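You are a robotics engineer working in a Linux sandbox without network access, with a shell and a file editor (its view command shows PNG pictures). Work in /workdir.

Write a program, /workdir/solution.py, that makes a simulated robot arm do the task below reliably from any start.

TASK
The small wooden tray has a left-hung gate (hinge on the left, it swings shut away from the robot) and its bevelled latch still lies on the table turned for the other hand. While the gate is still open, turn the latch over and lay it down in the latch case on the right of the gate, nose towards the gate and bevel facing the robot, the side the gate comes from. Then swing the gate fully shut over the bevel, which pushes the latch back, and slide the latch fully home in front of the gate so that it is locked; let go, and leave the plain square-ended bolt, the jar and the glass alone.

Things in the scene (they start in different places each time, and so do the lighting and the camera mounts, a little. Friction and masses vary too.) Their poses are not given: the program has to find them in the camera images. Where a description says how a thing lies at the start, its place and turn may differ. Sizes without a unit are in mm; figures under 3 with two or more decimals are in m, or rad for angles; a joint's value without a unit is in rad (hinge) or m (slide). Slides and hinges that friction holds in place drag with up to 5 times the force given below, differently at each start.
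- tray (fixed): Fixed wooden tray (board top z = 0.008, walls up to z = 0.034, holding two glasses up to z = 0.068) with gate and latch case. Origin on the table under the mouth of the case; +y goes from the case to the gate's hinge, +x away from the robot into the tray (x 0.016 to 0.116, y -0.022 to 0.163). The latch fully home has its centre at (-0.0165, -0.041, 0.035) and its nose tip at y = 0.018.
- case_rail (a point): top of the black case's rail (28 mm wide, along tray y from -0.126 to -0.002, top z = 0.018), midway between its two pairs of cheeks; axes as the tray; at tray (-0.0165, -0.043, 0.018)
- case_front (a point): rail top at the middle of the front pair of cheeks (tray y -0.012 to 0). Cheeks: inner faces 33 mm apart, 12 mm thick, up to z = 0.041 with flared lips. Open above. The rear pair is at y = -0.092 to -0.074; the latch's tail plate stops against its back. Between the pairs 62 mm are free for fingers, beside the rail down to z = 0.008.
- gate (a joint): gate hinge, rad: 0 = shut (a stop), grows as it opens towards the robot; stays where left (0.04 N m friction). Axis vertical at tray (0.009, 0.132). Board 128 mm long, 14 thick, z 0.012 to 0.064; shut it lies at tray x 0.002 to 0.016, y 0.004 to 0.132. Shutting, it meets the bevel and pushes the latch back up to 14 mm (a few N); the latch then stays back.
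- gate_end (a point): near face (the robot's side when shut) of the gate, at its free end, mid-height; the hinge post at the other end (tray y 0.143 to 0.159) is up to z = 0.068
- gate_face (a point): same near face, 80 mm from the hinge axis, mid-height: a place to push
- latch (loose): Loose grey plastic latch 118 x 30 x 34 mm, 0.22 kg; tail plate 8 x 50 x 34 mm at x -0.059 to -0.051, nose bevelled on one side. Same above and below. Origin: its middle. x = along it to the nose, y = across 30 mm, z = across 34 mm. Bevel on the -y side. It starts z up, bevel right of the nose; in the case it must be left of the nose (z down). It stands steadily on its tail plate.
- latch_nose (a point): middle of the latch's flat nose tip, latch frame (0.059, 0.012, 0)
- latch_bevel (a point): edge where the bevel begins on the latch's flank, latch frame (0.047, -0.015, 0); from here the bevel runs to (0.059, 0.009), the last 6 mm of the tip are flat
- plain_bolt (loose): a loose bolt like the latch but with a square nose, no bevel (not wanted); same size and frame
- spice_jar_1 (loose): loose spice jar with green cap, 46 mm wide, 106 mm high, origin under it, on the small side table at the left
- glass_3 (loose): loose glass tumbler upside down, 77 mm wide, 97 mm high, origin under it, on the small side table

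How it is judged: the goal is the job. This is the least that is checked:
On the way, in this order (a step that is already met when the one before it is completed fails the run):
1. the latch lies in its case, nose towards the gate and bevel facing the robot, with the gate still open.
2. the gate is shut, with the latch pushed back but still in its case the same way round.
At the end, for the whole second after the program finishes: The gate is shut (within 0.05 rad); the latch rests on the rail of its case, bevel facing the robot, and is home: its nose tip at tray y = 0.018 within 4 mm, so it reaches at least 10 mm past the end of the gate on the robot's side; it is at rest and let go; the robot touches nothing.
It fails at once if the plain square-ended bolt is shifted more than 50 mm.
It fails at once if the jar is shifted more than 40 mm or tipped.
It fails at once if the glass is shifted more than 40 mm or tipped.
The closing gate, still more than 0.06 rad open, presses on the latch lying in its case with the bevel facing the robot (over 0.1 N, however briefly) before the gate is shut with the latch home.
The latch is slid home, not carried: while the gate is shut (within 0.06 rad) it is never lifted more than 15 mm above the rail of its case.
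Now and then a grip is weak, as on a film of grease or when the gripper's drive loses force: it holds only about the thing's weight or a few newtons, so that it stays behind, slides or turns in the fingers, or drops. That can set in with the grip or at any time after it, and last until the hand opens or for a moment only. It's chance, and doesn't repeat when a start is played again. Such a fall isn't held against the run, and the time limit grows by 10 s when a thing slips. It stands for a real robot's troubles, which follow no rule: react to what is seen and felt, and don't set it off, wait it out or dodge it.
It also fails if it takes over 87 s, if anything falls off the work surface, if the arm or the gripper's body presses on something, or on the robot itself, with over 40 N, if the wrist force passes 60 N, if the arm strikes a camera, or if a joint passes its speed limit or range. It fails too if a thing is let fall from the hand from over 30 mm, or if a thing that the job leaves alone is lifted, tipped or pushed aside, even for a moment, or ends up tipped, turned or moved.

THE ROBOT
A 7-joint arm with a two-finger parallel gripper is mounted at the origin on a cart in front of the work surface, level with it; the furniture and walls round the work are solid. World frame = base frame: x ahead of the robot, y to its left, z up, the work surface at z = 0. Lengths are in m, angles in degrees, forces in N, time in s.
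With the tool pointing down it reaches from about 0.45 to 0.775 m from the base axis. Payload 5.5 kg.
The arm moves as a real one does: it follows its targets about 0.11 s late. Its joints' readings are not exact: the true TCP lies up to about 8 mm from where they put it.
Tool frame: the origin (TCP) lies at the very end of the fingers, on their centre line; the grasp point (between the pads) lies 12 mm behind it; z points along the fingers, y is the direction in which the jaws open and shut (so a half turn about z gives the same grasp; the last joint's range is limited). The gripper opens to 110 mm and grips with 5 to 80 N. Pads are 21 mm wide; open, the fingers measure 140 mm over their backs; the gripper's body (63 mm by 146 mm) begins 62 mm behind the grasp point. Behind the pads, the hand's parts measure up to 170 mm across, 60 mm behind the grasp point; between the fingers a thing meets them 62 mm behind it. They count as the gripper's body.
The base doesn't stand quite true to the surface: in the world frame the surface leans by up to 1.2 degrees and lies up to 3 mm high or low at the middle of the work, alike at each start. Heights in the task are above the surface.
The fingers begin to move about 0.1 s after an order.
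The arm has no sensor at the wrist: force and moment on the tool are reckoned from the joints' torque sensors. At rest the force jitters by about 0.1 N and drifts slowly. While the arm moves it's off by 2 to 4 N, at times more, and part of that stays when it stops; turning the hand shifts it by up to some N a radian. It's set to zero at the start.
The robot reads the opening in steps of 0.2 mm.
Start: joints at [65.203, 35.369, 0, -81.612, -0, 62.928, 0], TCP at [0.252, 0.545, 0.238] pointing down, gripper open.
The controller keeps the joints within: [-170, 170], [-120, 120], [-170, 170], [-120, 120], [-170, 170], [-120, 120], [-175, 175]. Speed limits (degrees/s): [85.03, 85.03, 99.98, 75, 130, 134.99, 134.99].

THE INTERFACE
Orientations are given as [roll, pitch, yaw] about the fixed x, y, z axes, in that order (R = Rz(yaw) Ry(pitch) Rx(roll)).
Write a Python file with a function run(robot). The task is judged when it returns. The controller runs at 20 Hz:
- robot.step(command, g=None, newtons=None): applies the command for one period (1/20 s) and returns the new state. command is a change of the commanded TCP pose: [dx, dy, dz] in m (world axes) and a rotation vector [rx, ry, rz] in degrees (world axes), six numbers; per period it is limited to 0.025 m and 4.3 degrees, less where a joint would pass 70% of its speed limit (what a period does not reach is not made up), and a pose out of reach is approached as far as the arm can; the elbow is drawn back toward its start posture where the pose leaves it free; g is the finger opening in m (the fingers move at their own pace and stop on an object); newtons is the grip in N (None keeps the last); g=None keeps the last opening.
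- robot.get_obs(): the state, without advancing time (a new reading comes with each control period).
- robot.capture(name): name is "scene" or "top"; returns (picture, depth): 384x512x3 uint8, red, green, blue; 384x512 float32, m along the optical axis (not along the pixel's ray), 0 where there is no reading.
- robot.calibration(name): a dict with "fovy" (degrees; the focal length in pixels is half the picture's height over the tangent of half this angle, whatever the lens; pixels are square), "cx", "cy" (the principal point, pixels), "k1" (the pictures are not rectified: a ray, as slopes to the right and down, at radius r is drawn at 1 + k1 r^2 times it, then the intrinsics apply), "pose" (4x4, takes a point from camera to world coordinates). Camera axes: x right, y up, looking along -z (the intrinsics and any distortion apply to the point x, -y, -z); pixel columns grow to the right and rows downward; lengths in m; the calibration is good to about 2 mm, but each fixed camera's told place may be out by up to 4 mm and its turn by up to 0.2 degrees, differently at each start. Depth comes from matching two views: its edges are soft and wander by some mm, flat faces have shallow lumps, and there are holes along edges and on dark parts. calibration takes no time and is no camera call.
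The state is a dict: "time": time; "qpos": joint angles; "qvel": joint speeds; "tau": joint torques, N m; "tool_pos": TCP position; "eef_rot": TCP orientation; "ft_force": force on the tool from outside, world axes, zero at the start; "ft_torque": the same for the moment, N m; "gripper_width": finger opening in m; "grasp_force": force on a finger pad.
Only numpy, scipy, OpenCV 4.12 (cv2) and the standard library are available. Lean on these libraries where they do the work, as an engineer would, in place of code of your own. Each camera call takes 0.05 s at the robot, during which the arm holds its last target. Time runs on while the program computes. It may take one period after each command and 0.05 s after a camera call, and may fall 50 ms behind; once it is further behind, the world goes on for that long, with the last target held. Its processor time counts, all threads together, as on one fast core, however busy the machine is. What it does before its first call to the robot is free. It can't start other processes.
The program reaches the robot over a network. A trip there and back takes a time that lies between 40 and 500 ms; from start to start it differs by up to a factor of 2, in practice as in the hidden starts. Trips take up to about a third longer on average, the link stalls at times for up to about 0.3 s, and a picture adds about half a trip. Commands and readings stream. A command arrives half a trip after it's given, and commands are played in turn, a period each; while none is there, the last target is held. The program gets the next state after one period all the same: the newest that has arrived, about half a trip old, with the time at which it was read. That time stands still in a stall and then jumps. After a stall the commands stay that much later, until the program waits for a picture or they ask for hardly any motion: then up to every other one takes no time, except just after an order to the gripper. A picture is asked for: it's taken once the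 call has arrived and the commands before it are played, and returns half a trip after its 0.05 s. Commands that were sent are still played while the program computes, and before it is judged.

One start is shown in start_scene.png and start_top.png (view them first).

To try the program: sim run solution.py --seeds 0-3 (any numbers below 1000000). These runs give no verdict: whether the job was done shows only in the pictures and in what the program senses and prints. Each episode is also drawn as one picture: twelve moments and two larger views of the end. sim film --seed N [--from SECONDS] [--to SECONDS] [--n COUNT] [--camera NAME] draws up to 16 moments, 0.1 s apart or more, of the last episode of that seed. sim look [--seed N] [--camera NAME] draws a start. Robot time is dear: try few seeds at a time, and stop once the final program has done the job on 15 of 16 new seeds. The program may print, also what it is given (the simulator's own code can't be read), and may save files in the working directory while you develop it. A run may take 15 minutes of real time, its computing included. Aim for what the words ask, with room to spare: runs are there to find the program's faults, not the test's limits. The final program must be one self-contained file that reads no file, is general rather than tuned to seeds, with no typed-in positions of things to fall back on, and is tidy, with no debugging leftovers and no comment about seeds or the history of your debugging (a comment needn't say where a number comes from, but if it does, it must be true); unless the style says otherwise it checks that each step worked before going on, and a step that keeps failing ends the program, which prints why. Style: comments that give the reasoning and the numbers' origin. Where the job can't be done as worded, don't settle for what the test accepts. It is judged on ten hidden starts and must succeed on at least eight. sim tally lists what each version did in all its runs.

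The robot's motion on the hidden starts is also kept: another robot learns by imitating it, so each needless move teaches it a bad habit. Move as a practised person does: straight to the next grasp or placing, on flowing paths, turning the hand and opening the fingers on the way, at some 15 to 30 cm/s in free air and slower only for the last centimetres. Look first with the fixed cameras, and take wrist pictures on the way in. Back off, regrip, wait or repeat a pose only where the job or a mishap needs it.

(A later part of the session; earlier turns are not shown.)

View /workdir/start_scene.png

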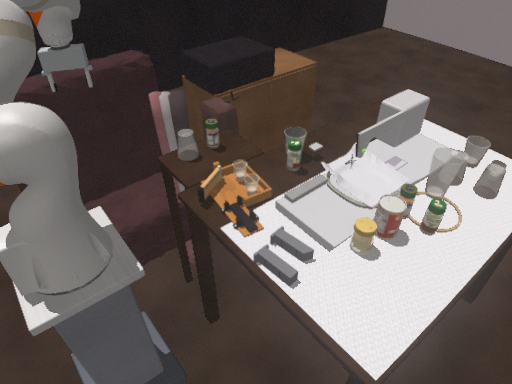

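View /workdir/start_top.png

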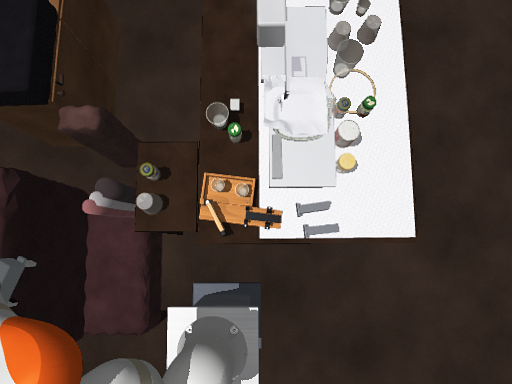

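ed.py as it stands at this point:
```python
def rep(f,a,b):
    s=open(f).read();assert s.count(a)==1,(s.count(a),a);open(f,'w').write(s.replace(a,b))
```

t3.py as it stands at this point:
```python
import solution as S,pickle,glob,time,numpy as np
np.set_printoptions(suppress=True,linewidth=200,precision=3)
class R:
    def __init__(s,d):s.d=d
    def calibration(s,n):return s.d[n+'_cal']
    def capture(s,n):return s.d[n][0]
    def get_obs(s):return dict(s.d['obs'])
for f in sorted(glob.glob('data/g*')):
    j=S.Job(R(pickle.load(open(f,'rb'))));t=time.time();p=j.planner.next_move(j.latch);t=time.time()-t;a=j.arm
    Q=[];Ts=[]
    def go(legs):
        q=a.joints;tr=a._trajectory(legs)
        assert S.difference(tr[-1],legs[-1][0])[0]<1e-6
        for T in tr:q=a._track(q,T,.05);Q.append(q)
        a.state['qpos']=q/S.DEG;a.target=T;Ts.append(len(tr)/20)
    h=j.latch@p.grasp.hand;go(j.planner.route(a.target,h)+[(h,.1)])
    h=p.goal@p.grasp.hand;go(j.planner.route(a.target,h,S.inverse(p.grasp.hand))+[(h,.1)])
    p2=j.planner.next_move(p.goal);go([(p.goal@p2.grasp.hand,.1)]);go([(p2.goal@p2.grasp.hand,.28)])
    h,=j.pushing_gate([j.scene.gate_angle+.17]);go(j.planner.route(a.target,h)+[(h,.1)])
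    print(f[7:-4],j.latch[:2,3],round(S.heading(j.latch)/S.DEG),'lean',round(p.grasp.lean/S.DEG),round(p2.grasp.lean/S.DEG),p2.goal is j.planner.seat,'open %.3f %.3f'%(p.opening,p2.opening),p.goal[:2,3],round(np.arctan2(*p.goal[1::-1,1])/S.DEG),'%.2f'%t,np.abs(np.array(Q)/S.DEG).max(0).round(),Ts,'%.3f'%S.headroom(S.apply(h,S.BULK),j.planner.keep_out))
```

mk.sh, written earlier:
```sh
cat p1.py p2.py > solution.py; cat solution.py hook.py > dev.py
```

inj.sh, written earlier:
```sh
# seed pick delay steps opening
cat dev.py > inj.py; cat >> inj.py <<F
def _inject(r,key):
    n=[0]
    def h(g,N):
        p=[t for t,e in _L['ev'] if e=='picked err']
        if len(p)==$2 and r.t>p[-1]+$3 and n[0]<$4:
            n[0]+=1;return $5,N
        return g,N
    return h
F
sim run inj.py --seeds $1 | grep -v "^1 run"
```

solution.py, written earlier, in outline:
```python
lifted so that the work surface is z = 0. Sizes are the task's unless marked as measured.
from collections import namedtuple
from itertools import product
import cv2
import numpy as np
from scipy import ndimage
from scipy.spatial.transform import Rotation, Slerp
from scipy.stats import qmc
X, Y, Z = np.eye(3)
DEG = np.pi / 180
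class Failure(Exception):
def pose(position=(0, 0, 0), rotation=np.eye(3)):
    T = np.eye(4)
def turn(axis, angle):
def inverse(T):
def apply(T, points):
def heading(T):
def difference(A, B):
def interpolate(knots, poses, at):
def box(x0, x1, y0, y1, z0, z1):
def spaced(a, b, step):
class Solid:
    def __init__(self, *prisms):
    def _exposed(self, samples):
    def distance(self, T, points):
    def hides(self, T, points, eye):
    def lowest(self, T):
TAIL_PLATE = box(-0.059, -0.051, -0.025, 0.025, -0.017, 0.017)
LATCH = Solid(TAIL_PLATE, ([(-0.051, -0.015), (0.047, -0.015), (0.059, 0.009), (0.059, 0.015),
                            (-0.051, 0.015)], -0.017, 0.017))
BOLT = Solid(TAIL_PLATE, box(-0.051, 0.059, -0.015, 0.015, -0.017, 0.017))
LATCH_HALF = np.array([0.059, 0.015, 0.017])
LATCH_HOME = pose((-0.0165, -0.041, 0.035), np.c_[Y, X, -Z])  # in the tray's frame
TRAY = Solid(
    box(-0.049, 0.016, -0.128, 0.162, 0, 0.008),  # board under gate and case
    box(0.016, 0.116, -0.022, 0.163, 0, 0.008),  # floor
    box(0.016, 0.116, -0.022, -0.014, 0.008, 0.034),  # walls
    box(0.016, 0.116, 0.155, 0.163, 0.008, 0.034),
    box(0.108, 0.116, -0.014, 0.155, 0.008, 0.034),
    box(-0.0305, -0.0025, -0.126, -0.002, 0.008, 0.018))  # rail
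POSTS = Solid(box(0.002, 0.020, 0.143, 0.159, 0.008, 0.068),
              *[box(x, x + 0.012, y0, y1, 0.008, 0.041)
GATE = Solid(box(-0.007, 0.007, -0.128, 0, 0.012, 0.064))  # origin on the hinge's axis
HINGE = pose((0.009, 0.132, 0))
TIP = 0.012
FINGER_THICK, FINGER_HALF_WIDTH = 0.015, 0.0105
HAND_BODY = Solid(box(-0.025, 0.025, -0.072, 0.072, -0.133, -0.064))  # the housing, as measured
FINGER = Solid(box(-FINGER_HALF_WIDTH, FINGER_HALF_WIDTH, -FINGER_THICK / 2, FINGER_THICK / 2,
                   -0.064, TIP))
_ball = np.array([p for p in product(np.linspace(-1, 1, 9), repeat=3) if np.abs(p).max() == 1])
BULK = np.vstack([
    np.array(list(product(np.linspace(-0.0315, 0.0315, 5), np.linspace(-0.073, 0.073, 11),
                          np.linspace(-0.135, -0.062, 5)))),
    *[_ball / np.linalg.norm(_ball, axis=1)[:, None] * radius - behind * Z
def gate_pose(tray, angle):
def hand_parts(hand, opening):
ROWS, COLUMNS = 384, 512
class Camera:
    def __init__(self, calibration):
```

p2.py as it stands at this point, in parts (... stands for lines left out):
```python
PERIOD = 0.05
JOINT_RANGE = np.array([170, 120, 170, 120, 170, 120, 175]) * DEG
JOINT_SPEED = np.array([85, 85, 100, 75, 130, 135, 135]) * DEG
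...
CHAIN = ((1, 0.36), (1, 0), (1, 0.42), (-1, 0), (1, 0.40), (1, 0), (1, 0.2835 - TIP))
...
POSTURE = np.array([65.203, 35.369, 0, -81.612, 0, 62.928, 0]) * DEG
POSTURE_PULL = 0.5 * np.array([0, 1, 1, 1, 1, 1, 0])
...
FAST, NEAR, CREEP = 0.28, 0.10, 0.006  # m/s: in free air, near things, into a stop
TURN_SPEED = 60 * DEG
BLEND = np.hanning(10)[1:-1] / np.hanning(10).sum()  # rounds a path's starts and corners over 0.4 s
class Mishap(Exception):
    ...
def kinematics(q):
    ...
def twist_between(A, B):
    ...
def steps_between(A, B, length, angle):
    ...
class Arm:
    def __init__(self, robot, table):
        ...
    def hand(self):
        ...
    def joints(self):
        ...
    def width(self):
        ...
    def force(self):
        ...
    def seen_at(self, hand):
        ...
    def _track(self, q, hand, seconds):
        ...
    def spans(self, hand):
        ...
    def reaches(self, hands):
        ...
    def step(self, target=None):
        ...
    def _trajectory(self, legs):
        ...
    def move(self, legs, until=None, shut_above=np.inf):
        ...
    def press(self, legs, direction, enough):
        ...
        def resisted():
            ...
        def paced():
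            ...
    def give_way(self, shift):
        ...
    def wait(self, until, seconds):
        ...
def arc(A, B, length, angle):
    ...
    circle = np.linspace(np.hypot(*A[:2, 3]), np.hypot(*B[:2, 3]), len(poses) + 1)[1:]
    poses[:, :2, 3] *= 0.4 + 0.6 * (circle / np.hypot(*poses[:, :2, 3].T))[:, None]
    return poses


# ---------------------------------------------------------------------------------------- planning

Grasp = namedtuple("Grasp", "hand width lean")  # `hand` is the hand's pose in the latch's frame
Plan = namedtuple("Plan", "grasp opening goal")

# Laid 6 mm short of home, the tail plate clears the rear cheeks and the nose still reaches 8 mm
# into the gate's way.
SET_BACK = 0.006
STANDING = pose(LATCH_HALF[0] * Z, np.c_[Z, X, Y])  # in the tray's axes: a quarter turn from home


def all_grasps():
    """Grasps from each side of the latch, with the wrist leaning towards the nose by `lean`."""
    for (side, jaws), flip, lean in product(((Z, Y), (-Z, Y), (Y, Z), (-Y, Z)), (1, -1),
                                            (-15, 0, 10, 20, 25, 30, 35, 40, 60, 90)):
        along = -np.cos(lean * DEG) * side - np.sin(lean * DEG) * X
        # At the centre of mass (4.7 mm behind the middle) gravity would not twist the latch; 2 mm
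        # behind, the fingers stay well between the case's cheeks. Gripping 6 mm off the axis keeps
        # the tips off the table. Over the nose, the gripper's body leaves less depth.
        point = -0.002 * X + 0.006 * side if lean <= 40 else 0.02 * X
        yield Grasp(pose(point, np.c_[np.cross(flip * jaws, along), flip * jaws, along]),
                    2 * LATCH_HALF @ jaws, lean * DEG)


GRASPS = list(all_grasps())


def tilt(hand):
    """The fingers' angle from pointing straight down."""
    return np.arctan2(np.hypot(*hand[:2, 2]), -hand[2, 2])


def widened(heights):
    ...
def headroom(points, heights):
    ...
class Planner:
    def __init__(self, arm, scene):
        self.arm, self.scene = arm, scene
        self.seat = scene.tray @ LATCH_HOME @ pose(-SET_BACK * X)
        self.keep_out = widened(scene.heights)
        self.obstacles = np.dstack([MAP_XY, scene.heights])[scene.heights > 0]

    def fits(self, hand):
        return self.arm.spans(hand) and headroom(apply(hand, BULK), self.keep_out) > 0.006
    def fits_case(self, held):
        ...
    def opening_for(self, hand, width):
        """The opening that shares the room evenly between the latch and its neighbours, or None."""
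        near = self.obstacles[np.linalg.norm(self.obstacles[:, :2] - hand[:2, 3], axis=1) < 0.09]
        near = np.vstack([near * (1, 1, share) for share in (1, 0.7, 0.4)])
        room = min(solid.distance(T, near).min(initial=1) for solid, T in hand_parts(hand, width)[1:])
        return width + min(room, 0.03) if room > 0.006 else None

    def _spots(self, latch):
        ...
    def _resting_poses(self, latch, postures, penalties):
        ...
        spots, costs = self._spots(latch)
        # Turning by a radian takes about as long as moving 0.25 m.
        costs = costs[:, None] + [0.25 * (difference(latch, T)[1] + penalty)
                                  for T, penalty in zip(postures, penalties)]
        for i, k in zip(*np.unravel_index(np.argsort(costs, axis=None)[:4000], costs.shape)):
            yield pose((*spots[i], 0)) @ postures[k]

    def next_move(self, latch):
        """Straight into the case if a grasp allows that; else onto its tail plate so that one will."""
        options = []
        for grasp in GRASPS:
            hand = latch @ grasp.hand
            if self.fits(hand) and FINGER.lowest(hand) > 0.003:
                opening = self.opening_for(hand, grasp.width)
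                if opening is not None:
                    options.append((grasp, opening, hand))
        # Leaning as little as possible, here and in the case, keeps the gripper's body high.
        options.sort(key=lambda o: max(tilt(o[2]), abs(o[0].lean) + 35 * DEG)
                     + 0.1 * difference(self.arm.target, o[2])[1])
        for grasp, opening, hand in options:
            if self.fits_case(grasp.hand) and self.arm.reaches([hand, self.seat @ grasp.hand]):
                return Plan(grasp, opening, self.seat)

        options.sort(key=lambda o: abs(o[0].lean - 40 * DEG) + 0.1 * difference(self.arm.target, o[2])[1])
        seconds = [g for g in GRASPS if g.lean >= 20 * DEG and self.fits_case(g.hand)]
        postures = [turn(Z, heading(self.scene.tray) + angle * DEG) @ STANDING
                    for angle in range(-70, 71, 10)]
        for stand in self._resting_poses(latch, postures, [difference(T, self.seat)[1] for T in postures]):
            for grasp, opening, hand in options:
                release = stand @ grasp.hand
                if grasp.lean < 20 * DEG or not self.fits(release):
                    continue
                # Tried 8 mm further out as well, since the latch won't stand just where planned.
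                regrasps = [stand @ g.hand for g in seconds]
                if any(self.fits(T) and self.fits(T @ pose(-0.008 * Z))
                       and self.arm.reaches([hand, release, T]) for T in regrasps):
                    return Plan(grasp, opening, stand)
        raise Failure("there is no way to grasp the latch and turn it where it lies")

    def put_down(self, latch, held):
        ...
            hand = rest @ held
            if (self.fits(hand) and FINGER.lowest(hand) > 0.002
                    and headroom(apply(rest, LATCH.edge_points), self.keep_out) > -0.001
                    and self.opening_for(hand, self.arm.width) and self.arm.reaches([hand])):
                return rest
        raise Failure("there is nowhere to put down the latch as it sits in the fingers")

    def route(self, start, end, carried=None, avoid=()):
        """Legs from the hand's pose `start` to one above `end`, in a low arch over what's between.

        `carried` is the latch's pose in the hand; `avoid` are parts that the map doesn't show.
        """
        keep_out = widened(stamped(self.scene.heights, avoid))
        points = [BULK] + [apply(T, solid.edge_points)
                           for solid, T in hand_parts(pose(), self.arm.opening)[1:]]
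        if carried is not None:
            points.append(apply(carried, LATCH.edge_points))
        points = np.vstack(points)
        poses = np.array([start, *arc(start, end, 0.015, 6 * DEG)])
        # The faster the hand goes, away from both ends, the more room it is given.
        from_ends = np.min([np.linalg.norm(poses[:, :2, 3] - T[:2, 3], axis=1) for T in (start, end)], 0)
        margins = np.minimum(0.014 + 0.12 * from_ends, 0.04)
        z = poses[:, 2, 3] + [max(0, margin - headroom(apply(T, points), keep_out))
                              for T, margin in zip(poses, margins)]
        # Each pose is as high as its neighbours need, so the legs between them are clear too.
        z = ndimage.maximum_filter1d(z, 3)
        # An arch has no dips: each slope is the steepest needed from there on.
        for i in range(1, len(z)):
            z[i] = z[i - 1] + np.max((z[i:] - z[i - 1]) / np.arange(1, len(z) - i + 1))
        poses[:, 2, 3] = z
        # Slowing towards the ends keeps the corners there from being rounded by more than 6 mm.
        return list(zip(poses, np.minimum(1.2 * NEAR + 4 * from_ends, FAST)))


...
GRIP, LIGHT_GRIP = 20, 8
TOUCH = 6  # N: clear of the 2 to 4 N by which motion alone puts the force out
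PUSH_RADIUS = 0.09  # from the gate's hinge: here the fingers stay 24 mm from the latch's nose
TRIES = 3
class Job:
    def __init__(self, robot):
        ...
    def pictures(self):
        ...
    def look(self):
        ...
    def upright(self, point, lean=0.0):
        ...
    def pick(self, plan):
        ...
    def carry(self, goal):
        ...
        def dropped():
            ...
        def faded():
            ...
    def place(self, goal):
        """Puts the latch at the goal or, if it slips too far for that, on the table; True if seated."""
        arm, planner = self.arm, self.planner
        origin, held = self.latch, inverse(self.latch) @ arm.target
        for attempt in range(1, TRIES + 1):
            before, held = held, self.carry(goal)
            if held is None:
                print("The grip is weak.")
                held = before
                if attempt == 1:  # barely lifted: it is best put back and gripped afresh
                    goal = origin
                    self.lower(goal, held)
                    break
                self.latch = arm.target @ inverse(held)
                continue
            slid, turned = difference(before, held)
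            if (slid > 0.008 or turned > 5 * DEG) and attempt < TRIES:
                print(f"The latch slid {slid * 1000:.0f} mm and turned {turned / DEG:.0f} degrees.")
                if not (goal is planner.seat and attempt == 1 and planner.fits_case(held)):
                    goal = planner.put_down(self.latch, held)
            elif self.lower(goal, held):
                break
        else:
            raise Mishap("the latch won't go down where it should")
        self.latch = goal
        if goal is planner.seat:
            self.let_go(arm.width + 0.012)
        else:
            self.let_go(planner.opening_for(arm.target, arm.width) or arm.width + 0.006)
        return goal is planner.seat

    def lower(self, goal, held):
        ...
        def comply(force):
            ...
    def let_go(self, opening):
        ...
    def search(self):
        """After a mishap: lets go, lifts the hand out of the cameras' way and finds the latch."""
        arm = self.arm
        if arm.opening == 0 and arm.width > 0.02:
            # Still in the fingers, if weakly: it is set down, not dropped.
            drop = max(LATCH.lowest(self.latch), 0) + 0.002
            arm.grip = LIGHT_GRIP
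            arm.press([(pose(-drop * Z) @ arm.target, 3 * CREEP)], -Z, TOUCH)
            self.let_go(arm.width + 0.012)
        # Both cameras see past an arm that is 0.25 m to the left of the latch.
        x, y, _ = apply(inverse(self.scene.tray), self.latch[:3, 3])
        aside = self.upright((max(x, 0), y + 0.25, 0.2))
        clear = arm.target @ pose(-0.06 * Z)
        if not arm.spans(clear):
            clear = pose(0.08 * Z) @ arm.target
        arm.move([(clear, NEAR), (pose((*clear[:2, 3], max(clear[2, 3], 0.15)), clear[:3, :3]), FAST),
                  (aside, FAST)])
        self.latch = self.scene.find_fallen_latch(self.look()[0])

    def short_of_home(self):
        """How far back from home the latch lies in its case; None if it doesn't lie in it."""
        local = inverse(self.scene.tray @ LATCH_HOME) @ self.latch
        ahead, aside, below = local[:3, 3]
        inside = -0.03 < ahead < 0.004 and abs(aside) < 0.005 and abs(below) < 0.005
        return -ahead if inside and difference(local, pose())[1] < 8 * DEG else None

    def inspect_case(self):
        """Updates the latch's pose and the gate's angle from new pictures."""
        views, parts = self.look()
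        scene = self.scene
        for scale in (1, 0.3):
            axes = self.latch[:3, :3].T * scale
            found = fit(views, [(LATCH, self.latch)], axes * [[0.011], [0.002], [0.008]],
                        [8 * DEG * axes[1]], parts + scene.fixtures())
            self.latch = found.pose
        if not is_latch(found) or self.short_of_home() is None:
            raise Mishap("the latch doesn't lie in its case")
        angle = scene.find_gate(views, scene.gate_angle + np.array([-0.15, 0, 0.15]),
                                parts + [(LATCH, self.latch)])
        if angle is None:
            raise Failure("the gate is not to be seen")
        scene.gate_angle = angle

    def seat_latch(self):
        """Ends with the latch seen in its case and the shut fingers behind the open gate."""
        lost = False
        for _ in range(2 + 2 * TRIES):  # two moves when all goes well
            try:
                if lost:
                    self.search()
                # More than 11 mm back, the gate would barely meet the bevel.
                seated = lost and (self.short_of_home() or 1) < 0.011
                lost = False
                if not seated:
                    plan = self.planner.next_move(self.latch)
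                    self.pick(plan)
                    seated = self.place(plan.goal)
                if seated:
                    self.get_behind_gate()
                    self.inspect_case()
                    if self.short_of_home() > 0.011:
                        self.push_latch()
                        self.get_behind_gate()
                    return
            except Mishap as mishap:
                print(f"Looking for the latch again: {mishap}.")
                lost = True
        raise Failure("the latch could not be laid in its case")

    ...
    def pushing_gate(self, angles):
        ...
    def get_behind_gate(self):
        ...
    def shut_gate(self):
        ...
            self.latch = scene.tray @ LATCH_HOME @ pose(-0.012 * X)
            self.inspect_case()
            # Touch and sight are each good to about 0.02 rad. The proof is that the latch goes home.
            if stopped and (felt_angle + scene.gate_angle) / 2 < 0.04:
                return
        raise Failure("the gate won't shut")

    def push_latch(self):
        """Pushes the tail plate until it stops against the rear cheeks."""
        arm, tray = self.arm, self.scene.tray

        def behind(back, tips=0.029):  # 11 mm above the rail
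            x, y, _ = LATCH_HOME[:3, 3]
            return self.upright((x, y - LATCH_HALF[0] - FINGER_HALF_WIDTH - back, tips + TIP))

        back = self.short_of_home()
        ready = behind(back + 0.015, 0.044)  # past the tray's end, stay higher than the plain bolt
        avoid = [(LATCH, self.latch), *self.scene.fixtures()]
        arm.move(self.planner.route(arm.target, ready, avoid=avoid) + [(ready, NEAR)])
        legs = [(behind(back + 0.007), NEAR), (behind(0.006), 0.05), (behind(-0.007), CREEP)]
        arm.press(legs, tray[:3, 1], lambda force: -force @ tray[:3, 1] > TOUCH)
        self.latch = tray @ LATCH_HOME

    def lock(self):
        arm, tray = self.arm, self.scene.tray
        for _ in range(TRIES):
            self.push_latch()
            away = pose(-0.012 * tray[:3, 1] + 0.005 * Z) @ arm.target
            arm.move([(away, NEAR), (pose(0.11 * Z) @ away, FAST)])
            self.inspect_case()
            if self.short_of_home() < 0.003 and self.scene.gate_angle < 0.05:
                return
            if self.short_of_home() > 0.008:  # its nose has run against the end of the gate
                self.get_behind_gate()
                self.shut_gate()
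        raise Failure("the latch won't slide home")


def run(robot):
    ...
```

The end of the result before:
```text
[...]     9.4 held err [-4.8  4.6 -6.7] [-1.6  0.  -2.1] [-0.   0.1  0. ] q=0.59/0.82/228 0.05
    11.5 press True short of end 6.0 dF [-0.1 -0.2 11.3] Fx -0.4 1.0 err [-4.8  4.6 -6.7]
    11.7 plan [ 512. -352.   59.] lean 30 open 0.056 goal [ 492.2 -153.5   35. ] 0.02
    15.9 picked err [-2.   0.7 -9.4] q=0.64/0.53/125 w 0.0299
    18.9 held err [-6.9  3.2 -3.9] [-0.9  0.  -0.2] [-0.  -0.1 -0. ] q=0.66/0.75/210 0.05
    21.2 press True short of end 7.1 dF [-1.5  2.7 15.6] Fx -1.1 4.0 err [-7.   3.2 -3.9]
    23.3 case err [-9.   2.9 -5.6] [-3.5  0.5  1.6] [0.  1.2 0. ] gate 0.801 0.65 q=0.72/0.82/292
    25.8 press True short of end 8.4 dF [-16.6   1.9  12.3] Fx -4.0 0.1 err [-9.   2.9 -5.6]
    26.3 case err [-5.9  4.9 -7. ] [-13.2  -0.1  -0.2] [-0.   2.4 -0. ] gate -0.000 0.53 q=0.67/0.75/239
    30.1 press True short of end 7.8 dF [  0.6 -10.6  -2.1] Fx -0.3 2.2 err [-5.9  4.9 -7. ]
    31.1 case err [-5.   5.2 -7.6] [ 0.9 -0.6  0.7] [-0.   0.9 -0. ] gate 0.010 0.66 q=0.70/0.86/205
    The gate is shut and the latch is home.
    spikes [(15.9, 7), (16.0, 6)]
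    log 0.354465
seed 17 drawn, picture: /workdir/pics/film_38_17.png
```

```bash
cd /workdir; python3 - <<'E'
from ed import rep
f='p2.py'
rep(f,"""        if arm.opening == 0 and arm.width > 0.02:
""","""
        def empty():
            return arm.width < 0.02

        if arm.opening == 0 and not arm.wait(empty, 0.3):
""")
rep(f,"3 * CREEP)], -Z, TOUCH)\n            self.let_go(arm.width + 0.012)","3 * CREEP)], -Z,\n                      lambda force: force[2] > TOUCH or empty())\n            self.let_go(arm.width + 0.012)")
rep(f,"        self.seat = scene.tray @ LATCH_HOME @ pose(-SET_BACK * X)","        # Measured by touch, the case lies on average 1 mm further from the robot than it is seen.\n        self.seat = scene.tray @ pose(0.001 * X) @ LATCH_HOME @ pose(-SET_BACK * X)")
rep(f,"""        if angle is None:
            raise Failure("the gate is not to be seen")
        scene.gate_angle = angle
""","""        if angle is not None:  # in the hand's shadow it may not show; then it is as last seen or felt
            scene.gate_angle = angle
""")
E
sh mk.sh; sh inj.sh 15 2 2.0 4 0.034; sh inj.sh 16 1 1.1 8 0.045; sh inj.sh 21 2 1.1 8 0.045
```

```text
seed 15: ran (23.6 s, 0.97 s of it while the program computed)
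  peaks (forces smoothed over 0.04 s; joint_speed as a share of its limit): {'wrist_N': 3.62, 'joint_speed': 0.61}
  printed:
    0.0 plan [ 435.9 -308.9   17. ] lean 40 open 0.06 goal [ 432. -304.   59.] 0.01
    6.9 picked err [-2.   7.2 -1.4] q=0.65/0.77/270 w 0.0301
    9.3 held err [-5.3  6.2 -1. ] [ 1.7  0.  -1.1] [ 0.  -5.5  0. ] q=0.63/0.77/225 0.05
    The latch slid 2 mm and turned 6 degrees.
    9.3 putdown [ 432. -304.   59.] up [ 1.  0. -0.] 0.0
    10.4 held err [-5.3  6.6 -1. ] [-1.1 -0.   0.6] [-0.  -1.6  0. ] q=0.63/0.78/234 0.05
    13.4 press False short of end 0.1 dF [ 0.1 -0.2  3.9] Fx -2.0 0.8 err [-5.3  6.6 -1. ]
    13.6 plan [ 432. -304.   59.] lean 30 open 0.06 goal [ 484.1 -104.7   35. ] 0.02
    17.4 picked err [-1.   3.6 -3.9] q=0.68/0.40/121 w 0.0299
    Looking for the latch again: the latch slipped out of the fingers.
    21.8 fallen [ 480.5 -127.1   32.2] up [0.0, 0.04, -1.0] nose [0. 1. 0.] q=0.72/0.80/285 0.16
    Giving up: there is no way to grasp the latch and turn it where it lies.
    spikes []
    log 0.335050
seed 15 drawn, picture: /workdir/pics/film_39_15.png
seed 16: ran (39.89 s, 1.18 s of it while the program computed)
  peaks (forces smoothed over 0.04 s; joint_speed as a share of its limit): {'wrist_N': 16.75, 'joint_speed': 0.63}
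  printed:
    0.0 plan [ 519.3 -380.1   17. ] lean 40 open 0.043 goal [ 496. -368.   59.] 0.02
    7.1 picked err [-4.2  2.1  0.5] q=0.78/0.64/163 w 0.0299
    Looking for the latch again: the latch slipped out of the fingers.
    10.9 fallen [ 501.8 -401.1   17. ] up [0.0, 0.0, 1.0] nose [-0.3 -0.9  0. ] q=0.76/0.82/347 0.18
    10.9 plan [ 501.8 -401.1   17. ] lean 40 open 0.055 goal [ 496. -400.   59.] 0.02
    14.7 picked err [-4.   2.6  0.8] q=0.71/0.70/172 w 0.0299
    16.9 held err [-6.3  1.7  0.8] [ 1.4 -0.   0.2] [-0.   0.8  0. ] q=0.66/0.81/257 0.05
    18.6 press True short of end 6.4 dF [-2.2 -0.3 11.5] Fx -1.0 0.5 err [-6.3  1.7  0.8]
    18.8 plan [ 496. -400.   59.] lean 30 open 0.06 goal [ 481.7 -139.5   35. ] 0.02
    22.7 picked err [-2.8 -0.4 -1.9] q=0.72/0.48/126 w 0.0301
    25.8 held err [-6.4 -2.6  2.7] [-0.9  0.  -1.5] [0.  0.9 0. ] q=0.70/0.60/212 0.04
    28.1 press True short of end 6.4 dF [-2.3  2.3 14.5] Fx -1.1 1.6 err [-6.4 -2.6  2.7]
    30.3 case err [-4.8 -2.6  0.7] [-5.9  1.   2.4] [-0.  0. -0.] gate 0.913 0.64 q=0.74/0.78/250
    33.4 press True short of end 4.3 dF [-13.4   0.6   8.2] Fx -4.5 0.8 err [-4.8 -2.6  0.7]
    33.9 case err [-6.2 -3.2  1.9] [-13.    0.8   1.4] [ 0.   0.7 -0. ] gate 0.011 0.49 q=0.73/0.75/220
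    37.2 press True short of end 10.7 dF [ -1.4 -10.9  -1.3] Fx -1.4 0.8 err [-6.2 -3.2  1.9]
    38.1 case err [-4.1 -0.5 -0.5] [0.9 0.4 2.6] [ 0.  1. -0.] gate 0.003 0.69 q=0.66/0.77/194
    The gate is shut and the latch is home.
    spikes [(22.6, 6), (22.7, 5), (35.1, 5), (35.1, 8), (38.0, 8)]
    log 0.331043
seed 16 drawn, picture: /workdir/pics/film_40_16.png
seed 21: ran (38.13 s, 1.2 s of it while the program computed)
  peaks (forces smoothed over 0.04 s; joint_speed as a share of its limit): {'wrist_N': 22.36, 'joint_speed': 0.62}
  printed:
    0.0 plan [ 441.2 -375.7   17. ] lean 40 open 0.056 goal [ 432. -368.   59.] 0.02
    7.1 picked err [ 2.3  6.3 -4.5] q=0.71/0.70/240 w 0.0301
    9.6 held err [-2.1  5.   1.2] [-2.1  0.  -1.3] [-0. -0. -0.] q=0.63/0.81/235 0.05
    11.5 press True short of end 5.9 dF [ 1.5  2.6 15. ] Fx -0.6 1.5 err [-2.1  5.   1.2]
    11.7 plan [ 432. -368.   59.] lean 30 open 0.06 goal [ 493.1 -118.6   35. ] 0.02
    15.8 picked err [ 2.2  5.7 -2.8] q=0.69/0.44/130 w 0.0299
    Looking for the latch again: the latch slipped out of the fingers.
    19.5 fallen [ 476.2 -221.6   27.6] up [0.18, 0.05, -0.98] nose [0.2 1.  0.2] q=0.70/0.84/338 0.16
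    19.5 plan [ 476.2 -221.6   27.6] lean 0 open 0.043 goal [ 493.1 -118.6   35. ] 0.01
    23.2 picked err [ 0.4  6.5 -0.1] q=0.64/0.76/194 w 0.0305
    24.6 held err [-3.   4.3  2.1] [-0.8  0.  -0.8] [-0.   0.4  0. ] q=0.62/0.75/116 0.04
    26.8 press True short of end 7.3 dF [-5.3  2.  15.9] Fx -1.8 0.6 err [-2.9  4.2  2.1]
    28.9 case err [-3.3  1.6  4. ] [-3.4  2.5  2.2] [ 0.   0.6 -0. ] gate 0.960 0.66 q=0.74/0.79/248
    31.5 press True short of end 7.8 dF [-17.2   2.7  12.1] Fx -4.0 0.6 err [-3.3  1.6  4. ]
    32.0 case err [-3.5  4.5  2.2] [-14.3   1.4   0.5] [-0.  1.  0.] gate -0.004 0.6 q=0.73/0.79/233
    35.5 press True short of end 10.3 dF [ -1.8 -10.6  -0.9] Fx -1.0 1.3 err [-3.5  4.5  2.2]
    36.4 case err [-0.7  3.6  0.1] [0.2 0.8 1.1] [-0.   1.8  0. ] gate -0.020 0.62 q=0.60/0.74/218
    The gate is shut and the latch is home.
    spikes [(7.1, 7), (7.1, 6)]
    log 0.354696
seed 21 drawn, picture: /workdir/pics/film_41_21.png
```

```bash
cd /workdir; python3 - <<'E'
from ed import rep
f='p2.py'
s=open(f).read()
a=s.index("def all_grasps(");b=s.index("GRASPS = ")
s=s[:a]+'''def all_grasps():
    """Grasps from each side, with the wrist leaning by `lean` and shifted by `shift` to the nose."""
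    for (side, jaws), flip, lean, shift in product(
            ((Z, Y), (-Z, Y), (Y, Z), (-Y, Z)), (1, -1), (-15, 0, 10, 20, 25, 30, 35, 40, 60, 90),
            (0, 0.012, -0.012, 0.025, -0.025)):
        along = -np.cos(lean * DEG) * side - np.sin(lean * DEG) * X
        # At the centre of mass (4.7 mm behind the middle) gravity would not twist the latch; 2 mm
        # behind, the fingers stay well between the case's cheeks. Gripping 6 mm off the axis keeps
        # the tips off the table.
        point = (shift - 0.002) * X + 0.006 * side
        hand = pose(point, np.c_[np.cross(flip * jaws, along), flip * jaws, along])
        if HAND_BODY.distance(hand, LATCH.edge_points).min() > 0.012:
            yield Grasp(hand, 2 * LATCH_HALF @ jaws, lean * DEG, shift)


'''+s[b:]
a=s.index("    def next_move(");b=s.index("    def route(")
s=s[:a]+'''    def _grasp_options(self, latch, lean):
        """(grasp, opening, hand's pose) for all that has room: central ones of about this lean first."""
        options = []
        for grasp in GRASPS:
            hand = latch @ grasp.hand
            if (tilt(hand) < 75 * DEG and abs(hand[2, 1]) < 0.6 and self.fits(hand)
                    and min(solid.lowest(T) for solid, T in hand_parts(hand, 0.06)) > 0.002):
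                opening = self.opening_for(hand, grasp.width)
                if opening is not None:
                    options.append((grasp, opening, hand))
        return sorted(options, key=lambda o: abs(o[0].lean - lean) + 40 * abs(o[0].shift)
                      + 0.1 * difference(self.arm.target, o[2])[1])

    def next_move(self, latch):
        """Into the case if a grasp allows that; else onto its tail plate, or at least into the open."""
        # Standing, the more the hand leans towards the nose, the higher it keeps over the table.
        options = self._grasp_options(latch, 0 if latch[2, 2] < -0.7 else 40 * DEG)
        for grasp, opening, hand in options:
            if self.fits_case(grasp.hand) and self.arm.reaches([hand, self.seat @ grasp.hand]):
                return Plan(grasp, opening, self.seat)

        leaning = sorted((o for o in options if o[0].lean >= 20 * DEG),
                         key=lambda o: abs(o[0].lean - 40 * DEG) + 40 * abs(o[0].shift))[:10]
        postures = [turn(Z, heading(self.scene.tray) + angle * DEG) @ STANDING
                    for angle in range(-70, 71, 10)]
        for stand in self._resting_poses(latch, postures, [difference(T, self.seat)[1] for T in postures]):
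            # Tried 8 mm further out as well, since the latch won't stand just where planned.
            regrasp = next((T for T in stand @ self.seating_grasps
                            if self.fits(T) and self.fits(T @ pose(-0.008 * Z))), None)
            for grasp, opening, hand in leaning if regrasp is not None else ():
                release = stand @ grasp.hand
                if self.fits(release) and self.arm.reaches([hand, release]):
                    return Plan(grasp, opening, stand)

        for grasp, opening, _ in options[:4]:
            rest = self.put_down(latch, grasp.hand, grasp.width)
            if rest is not None and self.arm.reaches([latch @ grasp.hand, rest @ grasp.hand]):
                return Plan(grasp, opening, rest)
        raise Failure("there is no way to grasp the latch where it lies")

    def put_down(self, latch, held, width):
        """The nearest pose on the free table in which a latch so held can be let go, or None."""
        jaws = held[:3, 1]
        face = np.cross(X, jaws)
        postures, penalties = [], []
        # On its tail plate or either free side; failing that, on one end with the other just above.
        for down, slant in [(-X, 0), *product((face, -face), (0, -10, 10, -20, 20))]:
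            down = apply(turn(jaws, slant * DEG), down)
            level = Rotation.align_vectors(-Z, latch[:3, :3] @ down)[0].as_matrix() @ latch[:3, :3]
            posture = pose(-LATCH.lowest(pose(rotation=level)) * Z, level)
            hand = posture @ held
            if FINGER.lowest(hand) > 0.002 and apply(hand, BULK)[:, 2].min() > 0.006:
                for angle in (0, -25, 25):
                    postures.append(turn(Z, angle * DEG) @ posture)
                    penalties.append(abs(slant) / 5)
        for rest in self._resting_poses(latch, postures, penalties) if postures else ():
            hand = rest @ held
            if (self.fits(hand) and headroom(apply(rest, LATCH.edge_points), self.keep_out) > -0.001
                    and self.opening_for(hand, width) and self.arm.reaches([hand])):
                return rest
        return None

'''+s[b:]
open(f,'w').write(s)
rep(f,'"hand width lean")','"hand width lean shift")')
rep(f,"""[scene.heights > 0]
""","""[scene.heights > 0]
        self.seating_grasps = np.reshape([g.hand for g in GRASPS if g.lean >= 20 * DEG and g.shift == 0
                                          and self.fits_case(g.hand)], (-1, 4, 4))
""")
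rep(f,"""                    goal = planner.put_down(self.latch, held)
""","""                    goal = planner.put_down(self.latch, held, arm.width)
                    if goal is None:
                        raise Mishap("the latch sits badly in the fingers")
""")
rep(f,"""                # More than 11 mm back, the gate would barely meet the bevel.
                seated = lost and (self.short_of_home() or 1) < 0.011
""","""                seated = lost and self.short_of_home() is not None
""")
rep(f,"if self.short_of_home() > 0.011:\n","if self.short_of_home() > 0.010:  # so far back, the gate would barely meet the bevel\n")
rep(f,"""                if seated:
                    self.get_behind_gate()
""","""                elif self.short_of_home() > 0.010:
                    self.push_latch()
                if seated:
                    self.get_behind_gate()
""")
rep(f,"        inside = -0.03 <","        # From 29 mm back its nose has left the front cheeks; the rest is the measurement's error.\n        inside = -0.029 <")
rep(f,"ahead < 0.004 and abs(aside) < 0.005 and abs(below) < 0.005","ahead < 0.007 and abs(aside) < 0.006 and -0.004 < below < 0.008")
E
sh mk.sh; OMP_NUM_THREADS=1 python3 t3.py | cut -c1-90; cat > t9.py <<'E'
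import solution as S,pickle,glob,numpy as np,time,collections
from solution import *
class R:
    def __init__(s,d):s.d=d
    def calibration(s,n):return s.d[n+'_cal']
    def capture(s,n):return s.d[n][0]
    def get_obs(s):return dict(s.d['obs'])
rng=np.random.default_rng(0);C=collections.defaultdict(list);tm=[]
for f in sorted(glob.glob('data/g*'))[::2]:
    j=Job(R(pickle.load(open(f,'rb'))));a=j.arm;sc=j.scene;pl=j.planner
    def go(h):
        q=a.joints
        for T in arc(a.target,h,.03,.1):q=a._track(q,T,.15)
        a.state['qpos']=q/DEG;a.target=h
    go(j.upright((0,0,.2)));st=a.target,a.state['qpos']
    for nm,P in(('up',turn(Z,-np.pi/2)),('down',pose(rotation=LATCH_HOME[:3,:3])),('stand',STANDING),('sideA',turn(Z,-np.pi/2)@turn(Y,.09)@turn(X,np.pi/2)),('sideB',turn(Z,np.pi/2)@turn(Y,.09)@turn(X,-np.pi/2))):
      for k in range(4):
        while 1:
            T=turn(Z,rng.normal(0,.5))@P;T[:3,3]=(rng.uniform(.4,.54),rng.uniform(-.47,-.24),0);T[2,3]=-LATCH.lowest(T)
            if headroom(apply(T,LATCH.edge_points),sc.heights)>-.001:break
        a.target,a.state['qpos']=st;T0=T;n='L'
        try:
            for i in range(4):
                t=time.time();p=pl.next_move(T);tm.append(time.time()-t);go(T@p.grasp.hand);go(p.goal@p.grasp.hand);T=p.goal
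                if T is pl.seat:n=i+1;break
        except Failure:n='F%d'%i
        C[nm].append(n)
        if isinstance(n,str):print(nm,n,T0[:2,3].round(3),round(heading(T0)/DEG),len(pl._grasp_options(T,0)),'room',sc.room[cells(T0[:3,3])].round(3))
for k,v in C.items():print(k,collections.Counter(v))
print(np.percentile(tm,[50,90,100]))
E
OMP_NUM_THREADS=1 python3 t9.py
```

```text
0.325959 [ 0.492 -0.397] -88 lean 40 30 True open 0.060 0.060 [ 0.496 -0.384] -10 0.03 [ 6
0.328632 [ 0.454 -0.305] -105 lean 40 30 True open 0.048 0.060 [ 0.448 -0.288] -8 0.03 [ 6
0.331043 [ 0.519 -0.38 ] -114 lean 40 30 True open 0.043 0.060 [ 0.496 -0.368] -13 0.04 [ 
0.331214 [ 0.423 -0.364] -113 lean 40 30 True open 0.060 0.055 [ 0.448 -0.336] -5 0.04 [ 6
0.335050 [ 0.436 -0.309] -92 lean 40 30 True open 0.060 0.060 [ 0.432 -0.304] -8 0.04 [ 65
0.336604 [ 0.494 -0.396] -107 lean 40 30 True open 0.045 0.048 [ 0.496 -0.384] -16 0.04 [ 
0.337737 [ 0.5   -0.427] -85 lean 40 30 True open 0.060 0.060 [ 0.496 -0.4  ] -15 0.04 [ 6
0.341085 [ 0.491 -0.319] -95 lean 40 30 True open 0.060 0.060 [ 0.496 -0.32 ] -7 0.04 [ 65
0.343176 [ 0.523 -0.391] -107 lean 40 30 True open 0.042 0.050 [ 0.512 -0.384] -13 0.04 [ 
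0.349648 [ 0.437 -0.307] -91 lean 40 30 True open 0.055 0.051 [ 0.448 -0.272] -3 0.04 [ 65
0.354465 [ 0.514 -0.348] -90 lean 40 30 True open 0.046 0.056 [ 0.512 -0.352] -2 0.04 [ 65
0.354696 [ 0.441 -0.376] -93 lean 40 30 True open 0.056 0.060 [ 0.432 -0.368] -7 0.04 [ 65
0.354699 [ 0.445 -0.375] -107 lean 40 30 True open 0.048 0.060 [ 0.448 -0.368] -8 0.04 [ 6
0.356642 [ 0.436 -0.338] -87 lean 40 30 True open 0.057 0.060 [ 0.432 -0.336] 2 0.04 [ 65.
0.356780 [ 0.465 -0.306] -98 lean 40 30 True open 0.048 0.060 [ 0.448 -0.288] -4 0.04 [ 65
0.356996 [ 0.468 -0.282] -95 lean 40 30 True open 0.060 0.060 [ 0.464 -0.272] -2 0.04 [ 65
0.359355 [ 0.508 -0.401] -114 lean 40 30 True open 0.050 0.060 [ 0.512 -0.4  ] -18 0.04 [ 
stand L [ 0.447 -0.38 ] 0 146 room 0.094
stand L [ 0.517 -0.289] 0 146 room 0.048
sideA L [ 0.442 -0.315] -104 146 room 0.082
sideA L [ 0.474 -0.289] -33 152 room 0.048
sideB L [ 0.416 -0.302] 108 146 room 0.085
sideB L [ 0.529 -0.409] 104 146 room 0.048
sideA F0 [ 0.466 -0.26 ] -24 0 room 0.032
stand L [ 0.526 -0.45 ] 0 148 room 0.028
sideA L [ 0.451 -0.394] -80 148 room 0.044
sideA L [ 0.428 -0.352] -81 148 room 0.072
sideB L [ 0.402 -0.306] 108 156 room 0.1
sideB L [ 0.434 -0.338] 124 148 room 0.064
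sideB L [ 0.403 -0.337] 79 148 room 0.096
down F0 [ 0.486 -0.31 ] 78 0 room 0.018
sideA L [ 0.495 -0.385] -60 122 room 0.065
sideA L [ 0.479 -0.255] -59 122 room 0.047
sideB L [ 0.495 -0.342] 95 130 room 0.045
down F0 [ 0.46  -0.401] 68 0 room 0.032
sideA L [ 0.52 -0.47] -65 46 room 0.061
sideA L [ 0.423 -0.383] -92 158 room 0.071
sideA L [ 0.437 -0.459] -93 158 room 0.045
sideB L [ 0.409 -0.46 ] 98 158 room 0.071
sideB L [ 0.426 -0.453] 81 158 room 0.053
sideB L [ 0.421 -0.448] 77 158 room 0.057
up F0 [ 0.453 -0.411] -92 0 room 0.028
sideA L [ 0.464 -0.252] -35 142 room 0.044
sideB L [ 0.407 -0.279] 101 148 room 0.081
sideB L [ 0.412 -0.431] 135 146 room 0.068
sideB L [ 0.45  -0.279] 172 158 room 0.07
sideB F0 [ 0.464 -0.399] 67 0 room 0.025
up Counter({2: 35, 'F0': 1})
down Counter({1: 31, 2: 3, 'F0': 2})
stand Counter({1: 23, 2: 10, 'L': 3})
sideA Counter({2: 23, 'L': 10, 3: 2, 'F0': 1})
sideB Counter({2: 21, 'L': 12, 3: 2, 'F0': 1})
[0.05784476 0.06943405 0.2703197 ]
```

```bash
cd /workdir; python3 - <<'E'
from ed import rep
f='p2.py'
rep(f,"""            # Tried 8 mm further out as well, since the latch won't stand just where planned.
            regrasp = next((T for T in stand @ self.seating_grasps
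                            if self.fits(T) and self.fits(T @ pose(-0.008 * Z))), None)
            for grasp, opening, hand in leaning if regrasp is not None else ():
                release = stand @ grasp.hand
                if self.fits(release) and self.arm.reaches([hand, release]):
                    return Plan(grasp, opening, stand)
""","""            # Tried 20 mm further out as well, since the hand comes in from there.
            regrasps = [T @ pose(-0.02 * Z) for T in stand @ self.seating_grasps
                        if self.fits(T) and self.arm.spans(T @ pose(-0.008 * Z))]
            for (grasp, opening, hand), regrasp in product(leaning, regrasps[-2:]):
                release = stand @ grasp.hand
                if self.fits(release) and self.arm.reaches([hand, release, regrasp]):
                    return Plan(grasp, opening, stand)
""".replace("Tried 20 mm further out as well, since the hand comes in from there.","The regrip needs reach to spare: the hand comes in from 20 mm further out."))
rep(f,"""[g.hand for g in GRASPS if g.lean >= 20 * DEG and g.shift == 0
                                          and self.fits_case(g.hand)]""","""[g.hand for g in sorted(GRASPS, key=lambda g: g.lean)
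                                          if g.lean >= 20 * DEG and g.shift == 0
                                          and self.fits_case(g.hand)]""")
rep(f,"        for stand in self._resting_poses(latch, postures, [difference(T, self.seat)[1] for T in postures]):","""        # Counting the later turn twice leaves the latch squarely placed for the regrip.
        for stand in self._resting_poses(latch, postures, [2 * difference(T, self.seat)[1] for T in postures]):""")
rep(f,"if room > 0.006 else None","if room > 0.004 else None")
E
sh mk.sh; OMP_NUM_THREADS=1 python3 t3.py | cut -c1-130;OMP_NUM_THREADS=1 python3 t9.py
```

```text
0.325959 [ 0.492 -0.397] -88 lean 40 30 True open 0.060 0.060 [ 0.496 -0.384] -10 0.04 [ 65.  86.  45. 115.  26. 102. 145.] [5.2, 
0.328632 [ 0.454 -0.305] -105 lean 40 30 True open 0.048 0.060 [ 0.448 -0.288] -8 0.04 [ 65.  74.  48. 115.  33.  86. 141.] [4.65,
0.331043 [ 0.519 -0.38 ] -114 lean 40 30 True open 0.043 0.060 [ 0.496 -0.368] -13 0.04 [ 65.  83.  42. 114.  32.  96. 136.] [5.15
0.331214 [ 0.423 -0.364] -113 lean 40 30 True open 0.060 0.055 [ 0.448 -0.336] -5 0.04 [ 65.  79.  51. 115.  35.  95. 143.] [5.05,
0.335050 [ 0.436 -0.309] -92 lean 40 30 True open 0.060 0.060 [ 0.432 -0.304] -8 0.04 [ 65.  74.  50. 117.  30.  88. 148.] [4.75, 
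0.336604 [ 0.494 -0.396] -107 lean 40 30 True open 0.045 0.049 [ 0.496 -0.368] -6 0.05 [ 65.  87.  46. 117.  29. 103. 139.] [5.15,
0.337737 [ 0.5   -0.427] -85 lean 40 30 True open 0.060 0.060 [ 0.496 -0.4  ] -15 0.04 [ 65.  86.  42. 117.  24. 100. 145.] [5.5, 
0.341085 [ 0.491 -0.319] -95 lean 40 30 True open 0.060 0.060 [ 0.496 -0.32 ] -7 0.05 [ 65.  81.  46. 117.  29.  94. 142.] [4.85, 
0.343176 [ 0.523 -0.391] -107 lean 40 30 True open 0.042 0.050 [ 0.512 -0.384] -13 0.04 [ 65.  87.  41. 116.  29. 100. 135.] [5.2,
0.349648 [ 0.437 -0.307] -91 lean 40 30 True open 0.055 0.051 [ 0.448 -0.272] -3 0.04 [ 65.  74.  50. 116.  31.  88. 149.] [4.85, 
0.354465 [ 0.514 -0.348] -90 lean 40 30 True open 0.046 0.056 [ 0.512 -0.352] -2 0.04 [ 65.  89.  48. 115.  27. 106. 142.] [5.1, 2
0.354696 [ 0.441 -0.376] -93 lean 40 30 True open 0.056 0.060 [ 0.432 -0.368] -7 0.04 [ 65.  80.  51. 116.  29.  98. 148.] [5.1, 2
0.354699 [ 0.445 -0.375] -107 lean 40 30 True open 0.048 0.060 [ 0.448 -0.368] -8 0.04 [ 65.  81.  49. 117.  31.  98. 141.] [4.8, 
0.356642 [ 0.436 -0.338] -87 lean 40 30 True open 0.057 0.060 [ 0.432 -0.336] 2 0.04 [ 65.  79.  54. 117.  28. 100. 151.] [4.95, 2
0.356780 [ 0.465 -0.306] -98 lean 40 30 True open 0.048 0.060 [ 0.448 -0.288] -4 0.04 [ 65.  74.  50. 117.  32.  89. 144.] [4.95, 
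0.356996 [ 0.468 -0.282] -95 lean 40 30 True open 0.060 0.060 [ 0.464 -0.272] 8 0.04 [ 65.  77.  54. 116.  31.  98. 146.] [4.55, 2
0.359355 [ 0.508 -0.401] -114 lean 40 30 True open 0.050 0.060 [ 0.512 -0.4  ] -18 0.04 [ 65.  87.  39. 116.  31.  97. 135.] [5.2,
sideA F0 [ 0.466 -0.26 ] -24 0 room 0.032
down F0 [ 0.46  -0.401] 68 0 room 0.032
sideA L [ 0.52 -0.47] -65 46 room 0.061
sideB F0 [ 0.464 -0.399] 67 0 room 0.025
up Counter({2: 36})
down Counter({1: 33, 2: 2, 'F0': 1})
stand Counter({1: 23, 2: 13})
sideA Counter({2: 32, 3: 2, 'F0': 1, 'L': 1})
sideB Counter({2: 34, 3: 1, 'F0': 1})
[0.05324125 0.10565596 0.59108114]
```

```bash
cd /workdir; python3 - <<'E'
from ed import rep
f='p2.py'
rep(f,"            if (slid > 0.008 or turned > 5 * DEG) and attempt < TRIES:\n","""            # Less than this is measuring error. One that keeps creeping is lowered in the end.
            if max(slid / 0.008, turned / (5 * DEG)) > (1 if attempt < TRIES else 2.5):
""")
rep(f,"""        arm.press(legs, tray[:3, 1], lambda force: -force @ tray[:3, 1] > TOUCH)
        self.latch = tray @ LATCH_HOME
""","""        stopped = arm.press(legs, tray[:3, 1], lambda force: -force @ tray[:3, 1] > TOUCH)
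        back = (behind(0) - arm.hand)[:3, 3] @ tray[:3, 1]
        self.latch = tray @ LATCH_HOME @ pose(-max(back, 0) * X)
        away = pose(-0.012 * tray[:3, 1] + 0.005 * Z) @ arm.target  # off the plate before rising
        arm.move([(away, NEAR), (pose(rise * Z) @ away, FAST)])
        return stopped
""")
rep(f,'''    def push_latch(self):
        """Pushes the tail plate until it stops against the rear cheeks."""''','''    def push_latch(self, rise=0.035):
        """Pushes the tail plate towards the rear cheeks and lifts the hand; True if a stop was felt."""''')
rep(f,"""        arm, tray = self.arm, self.scene.tray
        for _ in range(TRIES):
            self.push_latch()
            away = pose(-0.012 * tray[:3, 1] + 0.005 * Z) @ arm.target
            arm.move([(away, NEAR), (pose(0.11 * Z) @ away, FAST)])
""","""        for _ in range(TRIES):
            stopped = self.push_latch(rise=0.11)  # high enough for the side camera to see under it
""")
rep(f,"if self.short_of_home() < 0.003 and","if stopped and self.short_of_home() < 0.003 and")
E
sh mk.sh; sh inj.sh 15 2 2.0 6 0.036
cat dev.py > inj.py; cat >> inj.py <<'E'
_pl=Job.place;_n=[0]
def _place(s,goal):
    _n[0]+=1
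    if _n[0]>1:return _pl(s,goal)
    a=s.arm;h=inverse(s.latch)@a.target;L=pose(.05*Z)@s.latch
    a.move([(L@h,.1),(L@turn(X,-58*DEG)@h,.1)]);a.opening=.075;a.wait(lambda:False,.6)
    raise Mishap('injected roll')
Job.place=_place
E
sed -i 's/L=pose(.05\*Z)/L=pose(.065*Z)/; s/turn(X,-58\*DEG)@h/turn(X,58*DEG)@h/' inj.py; sim run inj.py --seeds 22
```

```text
seed 15: ran (46.98 s, 1.46 s of it while the program computed)
  peaks (forces smoothed over 0.04 s; joint_speed as a share of its limit): {'wrist_N': 17.7, 'joint_speed': 0.61}
  printed:
    0.0 plan [ 436.  -310.5   17. ] lean 40 open 0.06 goal [ 432. -304.   59.] 0.04
    7.2 picked err [-2.2  7.1 -3.9] q=0.65/0.72/266 w 0.0301
    9.7 held err [-5.9  2.8 -0.4] [0.1 0.  1.3] [0.  0.1 0. ] q=0.64/0.82/231 0.05
    11.5 press True short of end 8.0 dF [ 1.9 -2.6 14.3] Fx -1.3 0.5 err [-5.9  2.8 -0.4]
    11.7 plan [ 432. -304.   59.] lean 30 open 0.06 goal [ 484.7 -105.    35. ] 0.06
    15.7 picked err [-2.3  3.7 -5.7] q=0.67/0.39/116 w 0.0299
    18.3 held err [-6.2  2.8 -1.2] [-25.1   0.   45.8] [0.  1.6 0. ] q=0.61/0.68/270 0.05
    Looking for the latch again: the latch slipped out of the fingers.
    20.6 fallen [ 479.8 -130.1   33.1] up [0.0, -0.03, -1.0] nose [0.1 1.  0. ] q=0.71/0.81/305 0.16
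    20.6 plan [ 479.8 -130.1   33.1] lean 35 open 0.035 goal [ 560. -144.   59.] 0.04
    24.1 picked err [-4.1  2.9 -2.1] q=0.71/0.82/314 w 0.0305
    26.7 held err [-4.1  6.  -5. ] [2.2 0.  0.4] [-0.   0.2  0. ] q=0.66/0.66/147 0.04
    28.9 press True short of end 5.3 dF [-2.6  1.   8.3] Fx -1.8 0.0 err [-4.1  6.  -5. ]
    29.1 plan [ 560. -144.   59.] lean 30 open 0.05 goal [ 484.7 -105.    35. ] 0.04
    30.8 picked err [-3.1  6.8 -4.7] q=0.66/0.48/97 w 0.0303
    33.2 held err [-4.6  3.2 -0.3] [-0.4  0.   5.8] [-0.  -2.5 -0. ] q=0.71/0.68/217 0.05
    35.5 press True short of end 6.3 dF [-3.4  2.9 15.9] Fx -1.1 1.3 err [-4.6  3.2 -0.3]
    37.6 case err [-5.1  0.4 -0.1] [-6.8  1.5  3.1] [-0.   0.1 -0. ] gate 0.872 0.64 q=0.75/0.78/247
    40.6 press True short of end 5.5 dF [-15.    1.2   9.5] Fx -5.4 0.3 err [-5.1  0.4 -0.1]
    41.1 case err [-4.9  2.1 -2.1] [-12.7   0.9   1.9] [-0.   1.7 -0. ] gate 0.004 0.55 q=0.72/0.75/270
    44.4 press True short of end 10.9 dF [-4.  -9.5 -0.2] Fx -2.7 0.0 err [-4.9  2.1 -2.1]
    45.3 case err [-4.7  2.3 -3.5] [0.2 0.2 2.1] [-0.   1.2 -0. ] gate 0.008 0.7 q=0.62/0.86/177
    The gate is shut and the latch is home.
    spikes [(15.6, 7), (15.7, 7)]
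    log 0.335050
seed 15 drawn, picture: /workdir/pics/film_42_15.png
seed 22: ran (42.18 s, 1.23 s of it while the program computed)
  peaks (forces smoothed over 0.04 s; joint_speed as a share of its limit): {'wrist_N': 14.84, 'joint_speed': 0.7}
  printed:
    0.0 plan [ 507.8 -401.1   17. ] lean 40 open 0.05 goal [ 512. -400.   59.] 0.04
    7.4 picked err [-2.3  3.5 -4.7] q=0.78/0.78/168 w 0.0299
    Looking for the latch again: injected roll.
    13.0 fallen [ 523.7 -410.1   17. ] up [0.0, 0.0, 1.0] nose [-0.2 -1.   0. ] q=0.71/0.85/349 0.2
    13.0 plan [ 523.7 -410.1   17. ] lean 40 open 0.042 goal [ 512. -400.   59.] 0.04
    17.0 picked err [-1.8  2.3 -5.6] q=0.75/0.68/208 w 0.0301
    19.4 held err [-4.8  0.4 -2.1] [-2.3 -0.   0.6] [-0.  -0.3 -0. ] q=0.61/0.77/262 0.05
    21.1 press True short of end 7.2 dF [ 0.7  1.5 14.9] Fx -1.2 1.2 err [-4.8  0.4 -2.1]
    21.3 plan [ 512. -400.   59.] lean 30 open 0.06 goal [ 479.9 -155.9   35. ] 0.06
    24.9 picked err [-2.   1.5 -4.5] q=0.74/0.59/126 w 0.0299
    27.9 held err [-4.   0.2 -2.5] [ 0.6  0.  -1.3] [ 0. -0.  0.] q=0.62/0.64/212 0.06
    30.2 press True short of end 6.6 dF [-1.2  5.  14.8] Fx -1.4 2.8 err [-4.   0.2 -2.5]
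    32.4 case err [-2.1  0.6 -3.3] [-4.7  0.6  1.3] [-0.   0.4 -0. ] gate 0.881 0.66 q=0.69/0.81/304
    35.5 press True short of end 4.7 dF [-12.5  -2.8   4. ] Fx -4.5 0.8 err [-2.1  0.6 -3.3]
    36.0 case err [-2.5 -0.1 -3.2] [-12.7   0.7   0. ] [0.  2.1 0. ] gate -0.004 0.47 q=0.63/0.73/265
    39.6 press True short of end 9.2 dF [ 1.2 -9.9 -1.6] Fx -0.6 2.7 err [-2.5 -0.1 -3.2]
    40.5 case err [-1.1  0.6 -4.8] [0.7 0.3 0.6] [ 0.   0.6 -0. ] gate 0.010 0.69 q=0.67/0.86/221
    The gate is shut and the latch is home.
    spikes [(5.1, 8)]
    log 0.359355
seed 22 drawn, picture: /workdir/pics/film_43_22.png
1 run
```

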